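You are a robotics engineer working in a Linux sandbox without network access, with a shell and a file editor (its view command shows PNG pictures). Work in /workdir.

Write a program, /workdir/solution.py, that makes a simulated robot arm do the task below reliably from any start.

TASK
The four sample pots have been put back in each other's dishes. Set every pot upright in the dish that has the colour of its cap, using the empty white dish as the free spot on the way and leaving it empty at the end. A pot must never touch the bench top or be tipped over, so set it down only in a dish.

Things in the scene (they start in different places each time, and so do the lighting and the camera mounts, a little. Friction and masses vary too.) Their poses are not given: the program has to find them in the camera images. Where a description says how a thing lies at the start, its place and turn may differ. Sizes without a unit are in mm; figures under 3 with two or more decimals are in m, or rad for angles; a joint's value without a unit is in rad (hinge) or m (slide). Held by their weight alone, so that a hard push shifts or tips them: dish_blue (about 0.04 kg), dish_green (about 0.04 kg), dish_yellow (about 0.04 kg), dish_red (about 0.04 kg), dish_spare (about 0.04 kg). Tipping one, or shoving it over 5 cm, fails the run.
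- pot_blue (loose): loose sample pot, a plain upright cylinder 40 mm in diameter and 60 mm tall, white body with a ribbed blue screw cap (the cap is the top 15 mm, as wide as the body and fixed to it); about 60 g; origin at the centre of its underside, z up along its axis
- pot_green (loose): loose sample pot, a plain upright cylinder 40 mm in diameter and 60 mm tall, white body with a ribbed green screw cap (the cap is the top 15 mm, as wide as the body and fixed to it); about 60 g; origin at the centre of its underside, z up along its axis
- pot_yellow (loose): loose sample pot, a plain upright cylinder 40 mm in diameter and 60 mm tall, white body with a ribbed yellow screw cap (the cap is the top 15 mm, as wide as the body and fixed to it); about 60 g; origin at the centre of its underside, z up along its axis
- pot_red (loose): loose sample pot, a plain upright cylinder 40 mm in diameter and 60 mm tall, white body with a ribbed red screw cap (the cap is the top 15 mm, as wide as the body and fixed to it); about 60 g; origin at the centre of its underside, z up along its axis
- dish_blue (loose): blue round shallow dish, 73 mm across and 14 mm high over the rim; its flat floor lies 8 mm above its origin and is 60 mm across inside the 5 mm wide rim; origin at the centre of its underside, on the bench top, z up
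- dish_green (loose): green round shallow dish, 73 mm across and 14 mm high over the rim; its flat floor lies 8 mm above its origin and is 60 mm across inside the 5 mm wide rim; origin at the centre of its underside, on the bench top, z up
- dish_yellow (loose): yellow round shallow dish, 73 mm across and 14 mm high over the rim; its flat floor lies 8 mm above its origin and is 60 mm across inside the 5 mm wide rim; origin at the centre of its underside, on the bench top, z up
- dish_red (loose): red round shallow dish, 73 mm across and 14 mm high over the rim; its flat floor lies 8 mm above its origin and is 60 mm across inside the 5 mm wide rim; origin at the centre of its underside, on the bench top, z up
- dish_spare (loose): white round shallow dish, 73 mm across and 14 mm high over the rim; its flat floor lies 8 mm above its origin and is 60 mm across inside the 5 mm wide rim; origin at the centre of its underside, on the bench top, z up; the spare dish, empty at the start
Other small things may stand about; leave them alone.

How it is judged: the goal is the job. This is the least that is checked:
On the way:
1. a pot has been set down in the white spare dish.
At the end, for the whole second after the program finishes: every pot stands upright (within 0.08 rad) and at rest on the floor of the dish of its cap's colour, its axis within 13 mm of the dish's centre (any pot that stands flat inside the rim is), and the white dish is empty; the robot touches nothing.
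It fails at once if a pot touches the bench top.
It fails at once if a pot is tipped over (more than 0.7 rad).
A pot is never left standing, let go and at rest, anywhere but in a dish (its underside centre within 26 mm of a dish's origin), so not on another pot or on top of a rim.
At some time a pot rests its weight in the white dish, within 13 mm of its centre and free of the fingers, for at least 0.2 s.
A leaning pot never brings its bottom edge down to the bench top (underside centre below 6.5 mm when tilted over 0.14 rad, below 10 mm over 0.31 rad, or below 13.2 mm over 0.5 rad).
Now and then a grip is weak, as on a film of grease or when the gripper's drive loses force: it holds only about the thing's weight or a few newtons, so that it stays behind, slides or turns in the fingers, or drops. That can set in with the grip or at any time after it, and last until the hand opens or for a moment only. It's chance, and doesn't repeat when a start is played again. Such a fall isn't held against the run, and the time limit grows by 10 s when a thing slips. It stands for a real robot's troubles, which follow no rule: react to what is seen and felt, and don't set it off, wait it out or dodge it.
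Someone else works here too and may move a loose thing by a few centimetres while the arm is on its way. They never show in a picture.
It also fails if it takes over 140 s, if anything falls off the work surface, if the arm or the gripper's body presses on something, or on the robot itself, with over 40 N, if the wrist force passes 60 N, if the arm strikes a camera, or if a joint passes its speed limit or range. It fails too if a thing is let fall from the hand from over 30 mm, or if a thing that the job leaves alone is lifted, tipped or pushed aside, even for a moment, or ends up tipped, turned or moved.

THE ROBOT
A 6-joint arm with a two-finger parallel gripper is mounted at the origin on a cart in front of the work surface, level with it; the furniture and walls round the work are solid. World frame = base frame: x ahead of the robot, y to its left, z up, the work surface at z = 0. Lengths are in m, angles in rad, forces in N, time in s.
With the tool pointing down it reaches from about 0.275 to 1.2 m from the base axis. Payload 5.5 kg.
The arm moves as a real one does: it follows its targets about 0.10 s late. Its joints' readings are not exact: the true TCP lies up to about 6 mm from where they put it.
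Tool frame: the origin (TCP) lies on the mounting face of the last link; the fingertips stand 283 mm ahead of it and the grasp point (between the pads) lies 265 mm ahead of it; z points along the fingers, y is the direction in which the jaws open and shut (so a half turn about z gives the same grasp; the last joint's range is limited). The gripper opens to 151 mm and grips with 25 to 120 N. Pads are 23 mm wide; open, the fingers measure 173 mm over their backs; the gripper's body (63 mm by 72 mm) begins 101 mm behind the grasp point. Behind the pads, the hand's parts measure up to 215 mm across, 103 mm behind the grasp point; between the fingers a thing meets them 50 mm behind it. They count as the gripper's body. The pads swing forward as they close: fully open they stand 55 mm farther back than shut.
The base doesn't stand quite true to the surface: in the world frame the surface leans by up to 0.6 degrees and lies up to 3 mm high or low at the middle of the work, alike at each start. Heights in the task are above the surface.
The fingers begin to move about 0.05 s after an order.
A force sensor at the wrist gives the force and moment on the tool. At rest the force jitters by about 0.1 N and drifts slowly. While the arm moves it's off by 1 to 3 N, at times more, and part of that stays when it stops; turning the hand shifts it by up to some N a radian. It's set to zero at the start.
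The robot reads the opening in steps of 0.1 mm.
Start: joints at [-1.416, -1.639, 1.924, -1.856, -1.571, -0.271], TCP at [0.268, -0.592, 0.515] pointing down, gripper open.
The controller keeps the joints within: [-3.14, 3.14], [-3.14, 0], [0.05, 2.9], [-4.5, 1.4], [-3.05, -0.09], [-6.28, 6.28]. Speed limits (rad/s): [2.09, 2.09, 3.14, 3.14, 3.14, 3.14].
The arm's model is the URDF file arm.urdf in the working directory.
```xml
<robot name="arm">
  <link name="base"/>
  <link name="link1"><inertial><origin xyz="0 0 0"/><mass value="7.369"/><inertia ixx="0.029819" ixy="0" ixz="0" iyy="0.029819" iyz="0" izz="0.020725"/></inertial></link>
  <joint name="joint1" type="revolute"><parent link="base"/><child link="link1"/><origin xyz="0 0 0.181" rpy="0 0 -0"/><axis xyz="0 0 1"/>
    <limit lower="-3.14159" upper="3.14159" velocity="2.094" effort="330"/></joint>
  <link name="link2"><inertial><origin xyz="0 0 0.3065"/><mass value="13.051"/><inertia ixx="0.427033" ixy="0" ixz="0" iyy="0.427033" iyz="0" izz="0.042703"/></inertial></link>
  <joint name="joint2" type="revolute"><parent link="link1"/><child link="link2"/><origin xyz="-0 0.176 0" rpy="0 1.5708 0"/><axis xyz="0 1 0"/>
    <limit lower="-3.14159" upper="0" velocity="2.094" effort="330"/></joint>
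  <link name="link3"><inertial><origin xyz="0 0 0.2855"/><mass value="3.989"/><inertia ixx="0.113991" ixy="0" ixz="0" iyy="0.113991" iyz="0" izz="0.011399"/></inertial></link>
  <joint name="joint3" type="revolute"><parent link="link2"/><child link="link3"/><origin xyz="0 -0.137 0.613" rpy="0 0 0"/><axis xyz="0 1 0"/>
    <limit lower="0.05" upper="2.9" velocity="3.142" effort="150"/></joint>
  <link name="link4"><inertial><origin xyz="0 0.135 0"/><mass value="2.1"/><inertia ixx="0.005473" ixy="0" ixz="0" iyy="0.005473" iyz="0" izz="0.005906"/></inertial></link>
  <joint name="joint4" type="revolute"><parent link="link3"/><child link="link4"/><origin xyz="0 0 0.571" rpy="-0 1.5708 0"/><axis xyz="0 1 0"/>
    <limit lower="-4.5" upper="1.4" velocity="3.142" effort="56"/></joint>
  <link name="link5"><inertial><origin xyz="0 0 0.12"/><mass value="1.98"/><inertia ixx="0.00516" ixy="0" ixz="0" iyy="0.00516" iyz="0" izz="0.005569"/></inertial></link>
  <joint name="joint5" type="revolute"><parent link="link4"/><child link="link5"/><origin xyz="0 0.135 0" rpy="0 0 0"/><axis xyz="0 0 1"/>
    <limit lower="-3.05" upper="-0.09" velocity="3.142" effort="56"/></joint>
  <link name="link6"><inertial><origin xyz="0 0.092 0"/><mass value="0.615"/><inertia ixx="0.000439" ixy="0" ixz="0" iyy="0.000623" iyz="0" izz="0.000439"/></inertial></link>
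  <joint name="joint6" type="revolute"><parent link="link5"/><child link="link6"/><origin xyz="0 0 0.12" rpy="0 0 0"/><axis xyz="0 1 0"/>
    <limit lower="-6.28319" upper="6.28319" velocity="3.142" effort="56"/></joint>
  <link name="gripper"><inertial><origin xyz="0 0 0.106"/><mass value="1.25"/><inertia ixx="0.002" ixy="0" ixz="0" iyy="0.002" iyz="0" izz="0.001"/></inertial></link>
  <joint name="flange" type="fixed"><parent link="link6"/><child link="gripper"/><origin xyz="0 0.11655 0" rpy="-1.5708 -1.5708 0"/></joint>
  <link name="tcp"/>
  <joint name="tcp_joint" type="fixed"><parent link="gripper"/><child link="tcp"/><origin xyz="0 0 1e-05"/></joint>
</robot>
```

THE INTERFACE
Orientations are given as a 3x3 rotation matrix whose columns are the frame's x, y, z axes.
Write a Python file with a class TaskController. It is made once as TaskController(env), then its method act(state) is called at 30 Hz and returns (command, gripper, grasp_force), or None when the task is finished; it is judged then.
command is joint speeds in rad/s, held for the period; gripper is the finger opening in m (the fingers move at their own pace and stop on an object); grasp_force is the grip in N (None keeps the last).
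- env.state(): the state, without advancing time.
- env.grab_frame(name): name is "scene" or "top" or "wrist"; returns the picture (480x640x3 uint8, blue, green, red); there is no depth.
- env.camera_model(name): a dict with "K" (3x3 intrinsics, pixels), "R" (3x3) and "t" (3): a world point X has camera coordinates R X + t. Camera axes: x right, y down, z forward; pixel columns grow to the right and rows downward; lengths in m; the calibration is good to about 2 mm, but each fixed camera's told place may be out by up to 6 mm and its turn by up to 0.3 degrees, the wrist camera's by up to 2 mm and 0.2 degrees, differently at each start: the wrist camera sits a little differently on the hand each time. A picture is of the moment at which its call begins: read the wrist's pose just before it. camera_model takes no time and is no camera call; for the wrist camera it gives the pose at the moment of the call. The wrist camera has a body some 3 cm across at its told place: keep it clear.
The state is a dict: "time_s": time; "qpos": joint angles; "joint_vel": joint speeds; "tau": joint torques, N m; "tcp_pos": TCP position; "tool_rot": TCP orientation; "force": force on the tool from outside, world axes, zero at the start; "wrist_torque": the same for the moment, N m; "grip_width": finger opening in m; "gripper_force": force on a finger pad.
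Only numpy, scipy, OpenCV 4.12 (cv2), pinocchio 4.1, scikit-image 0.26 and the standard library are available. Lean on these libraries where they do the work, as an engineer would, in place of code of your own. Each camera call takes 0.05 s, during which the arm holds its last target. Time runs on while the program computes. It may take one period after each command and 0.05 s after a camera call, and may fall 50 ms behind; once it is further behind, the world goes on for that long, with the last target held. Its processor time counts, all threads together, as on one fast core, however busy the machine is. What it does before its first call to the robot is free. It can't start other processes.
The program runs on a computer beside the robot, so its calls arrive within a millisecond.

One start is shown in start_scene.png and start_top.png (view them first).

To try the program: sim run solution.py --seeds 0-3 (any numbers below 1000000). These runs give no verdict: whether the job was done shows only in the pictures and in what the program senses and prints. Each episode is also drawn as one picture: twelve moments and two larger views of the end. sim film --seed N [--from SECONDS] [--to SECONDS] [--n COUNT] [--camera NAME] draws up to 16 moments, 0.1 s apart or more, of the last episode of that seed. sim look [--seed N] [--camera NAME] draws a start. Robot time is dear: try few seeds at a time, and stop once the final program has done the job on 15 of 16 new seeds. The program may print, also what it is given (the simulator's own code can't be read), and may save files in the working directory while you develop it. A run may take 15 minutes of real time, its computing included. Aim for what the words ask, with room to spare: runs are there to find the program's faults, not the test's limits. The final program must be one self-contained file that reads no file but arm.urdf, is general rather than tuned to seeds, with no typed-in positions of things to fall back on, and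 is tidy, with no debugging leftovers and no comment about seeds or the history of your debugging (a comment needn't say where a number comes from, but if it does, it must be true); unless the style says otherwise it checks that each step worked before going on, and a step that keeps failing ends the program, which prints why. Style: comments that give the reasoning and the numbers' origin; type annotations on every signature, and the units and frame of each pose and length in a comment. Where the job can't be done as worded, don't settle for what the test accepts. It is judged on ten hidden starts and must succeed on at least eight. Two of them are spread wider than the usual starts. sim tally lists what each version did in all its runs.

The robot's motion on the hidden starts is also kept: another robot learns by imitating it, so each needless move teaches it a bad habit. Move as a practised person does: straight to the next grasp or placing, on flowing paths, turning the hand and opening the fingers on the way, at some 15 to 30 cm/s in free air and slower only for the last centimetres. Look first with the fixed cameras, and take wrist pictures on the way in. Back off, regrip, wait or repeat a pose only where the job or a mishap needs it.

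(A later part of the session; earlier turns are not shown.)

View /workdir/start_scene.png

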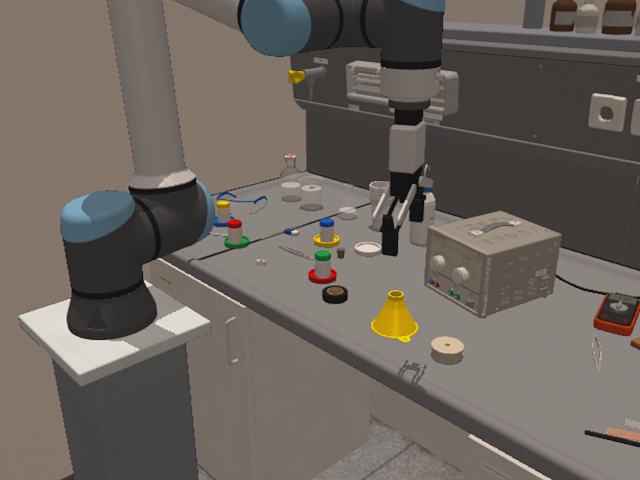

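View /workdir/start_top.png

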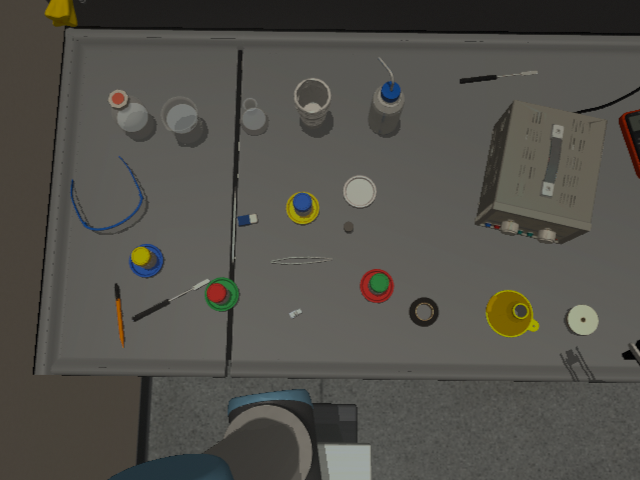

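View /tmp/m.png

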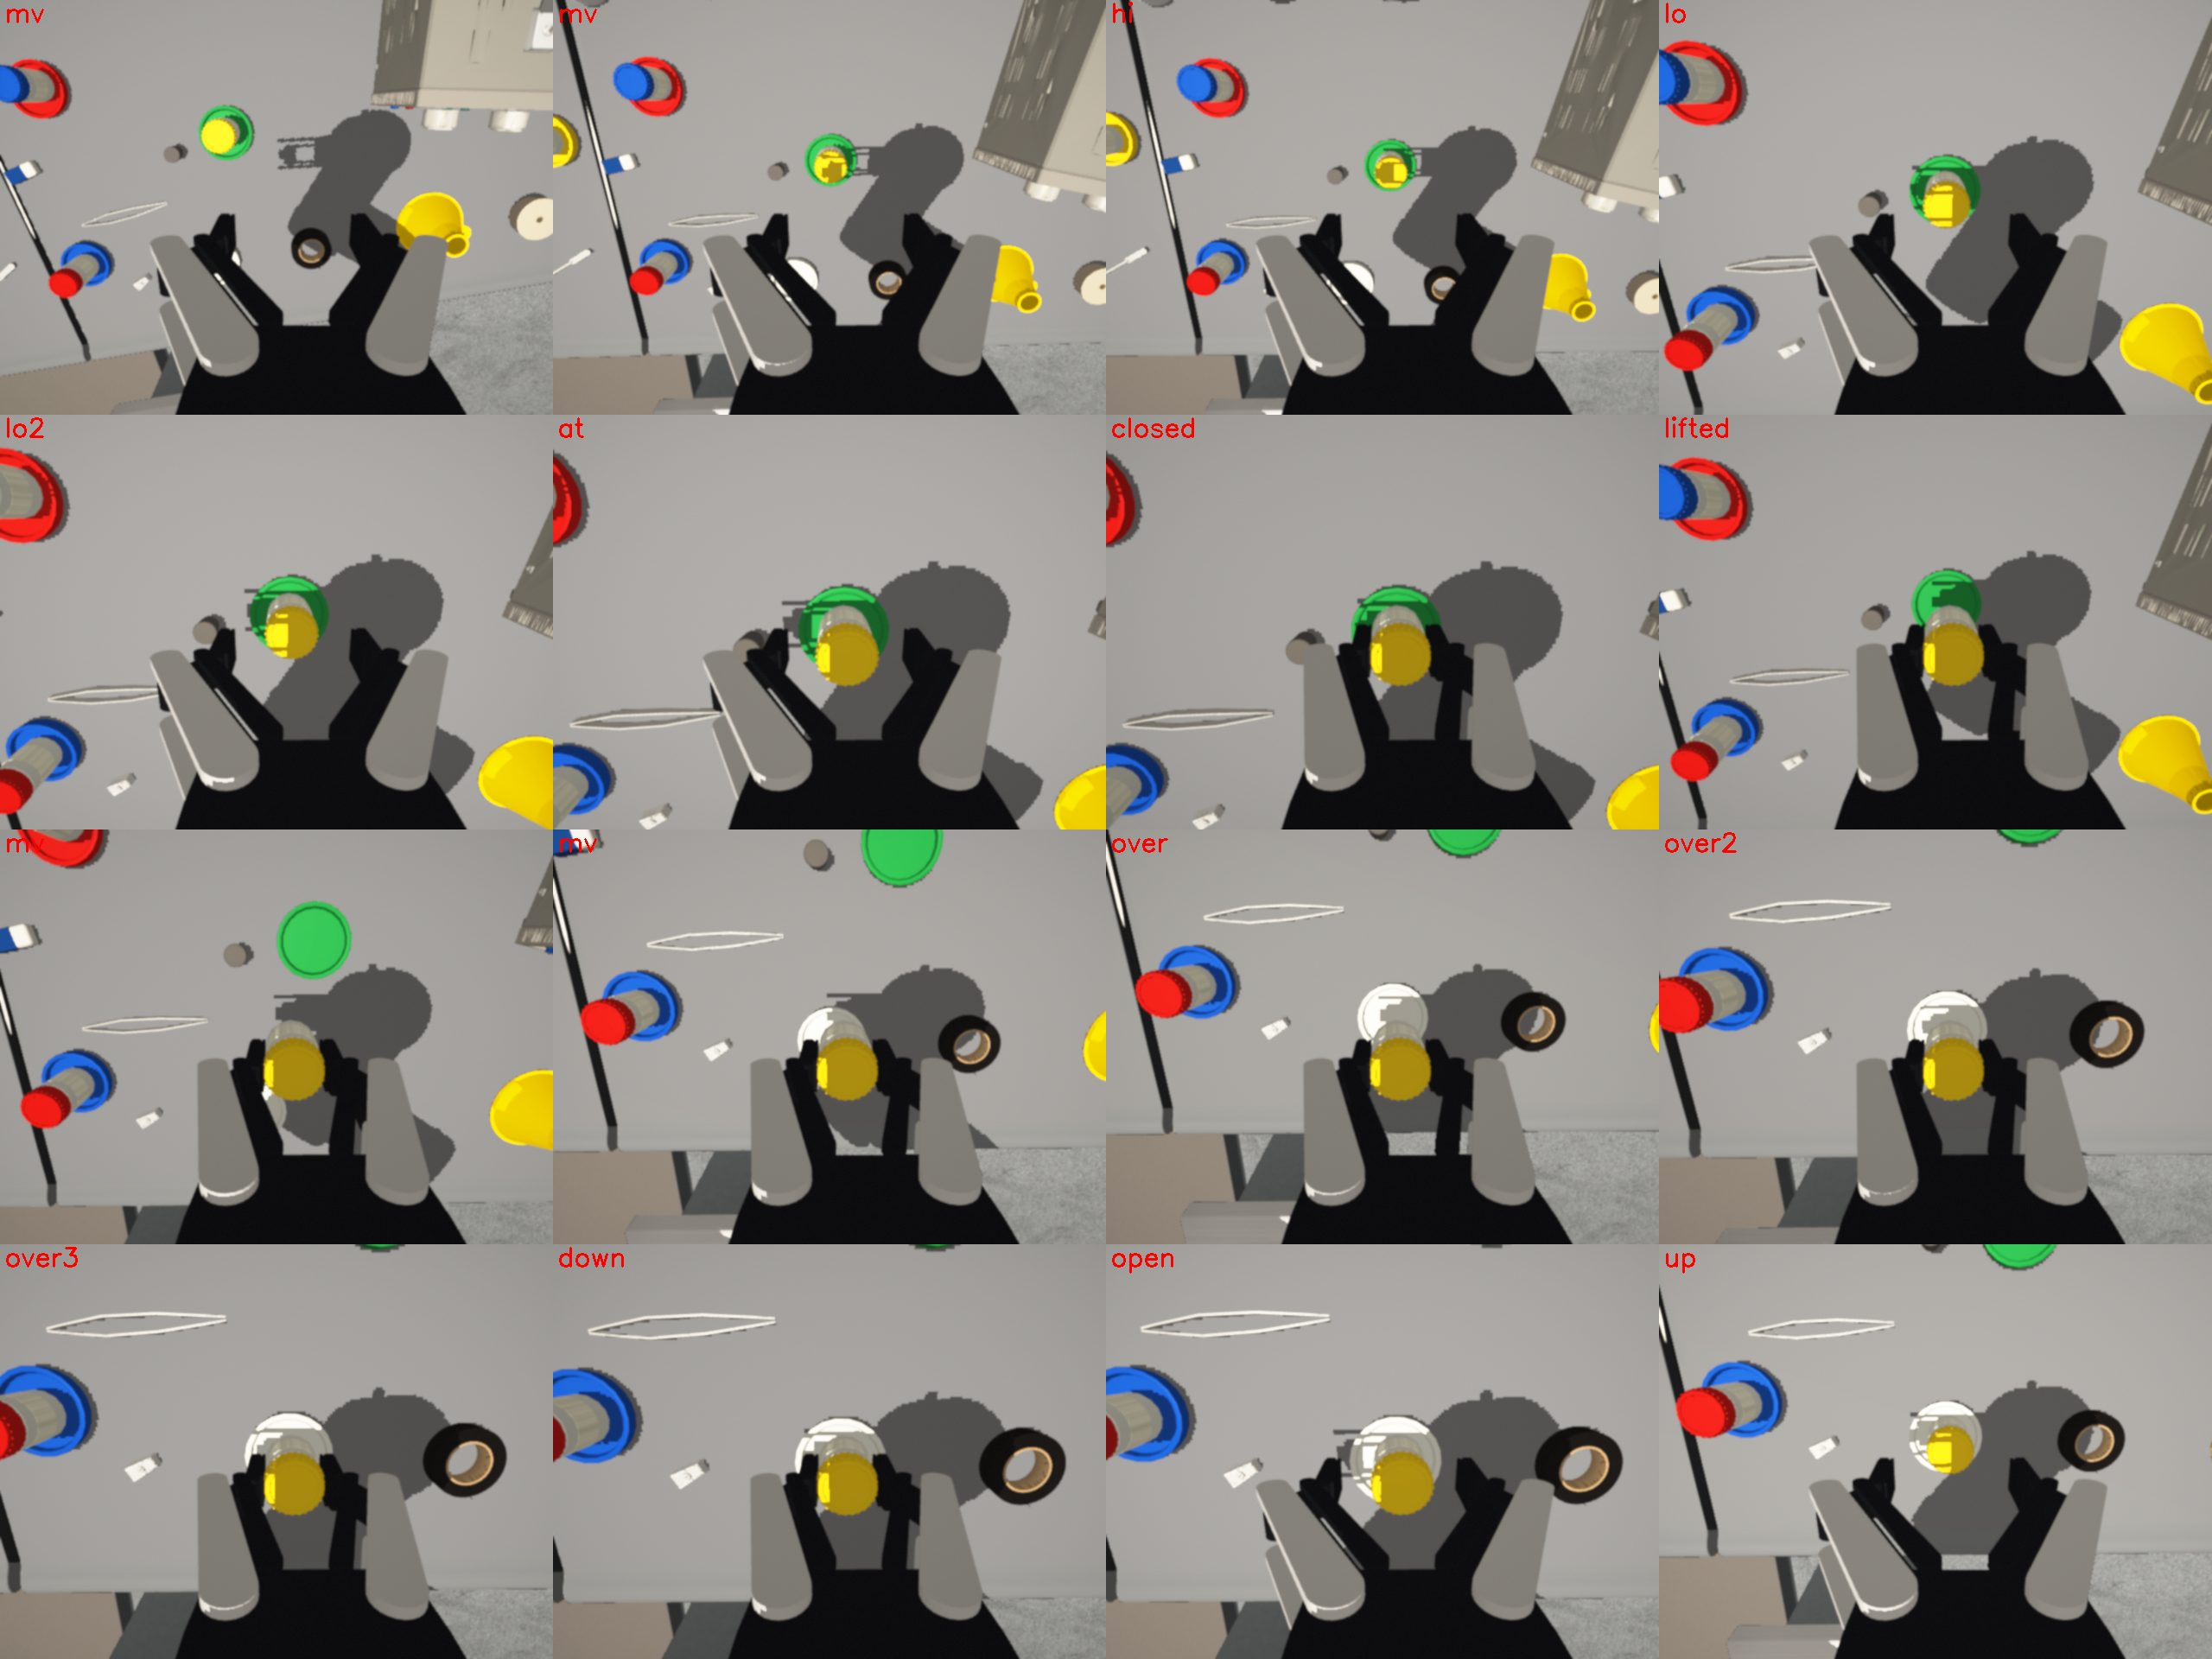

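```bash
cd /workdir; python -c "
import pickle,cv2,numpy as np,glob
log,pics=pickle.load(open('dev/p1.pkl','rb'))
print([p[0] for p in pics])
t=[cv2.resize(pics[i][3][150:330,250:430],None,fx=3,fy=3,interpolation=cv2.INTER_CUBIC) for i in (8,10,11,13,14,15,17,18)]
cv2.imwrite('/tmp/m.png',np.vstack([np.hstack(t[:4]),np.hstack(t[4:])]))
d=pickle.load(open(glob.glob('dev/start*pkl')[0],'rb'))
cv2.imwrite('/tmp/a.png',np.hstack([cv2.resize(d['top'][1][30:350,220:640],None,fx=2.5,fy=2.5),cv2.resize(d['scene'][1][100:420,200:620],None,fx=2.5,fy=2.5)]))
"
```

View /tmp/m.png

View /tmp/a.png

```text
['mv', 'mv', 'mv', 'mv', 'mv', 'hi', 'lo', 'lo2', 'at', 'closed', 'lifted', 'mv', 'mv', 'over', 'over2', 'over3', 'down', 'open', 'up', 'top', 'scene']
```

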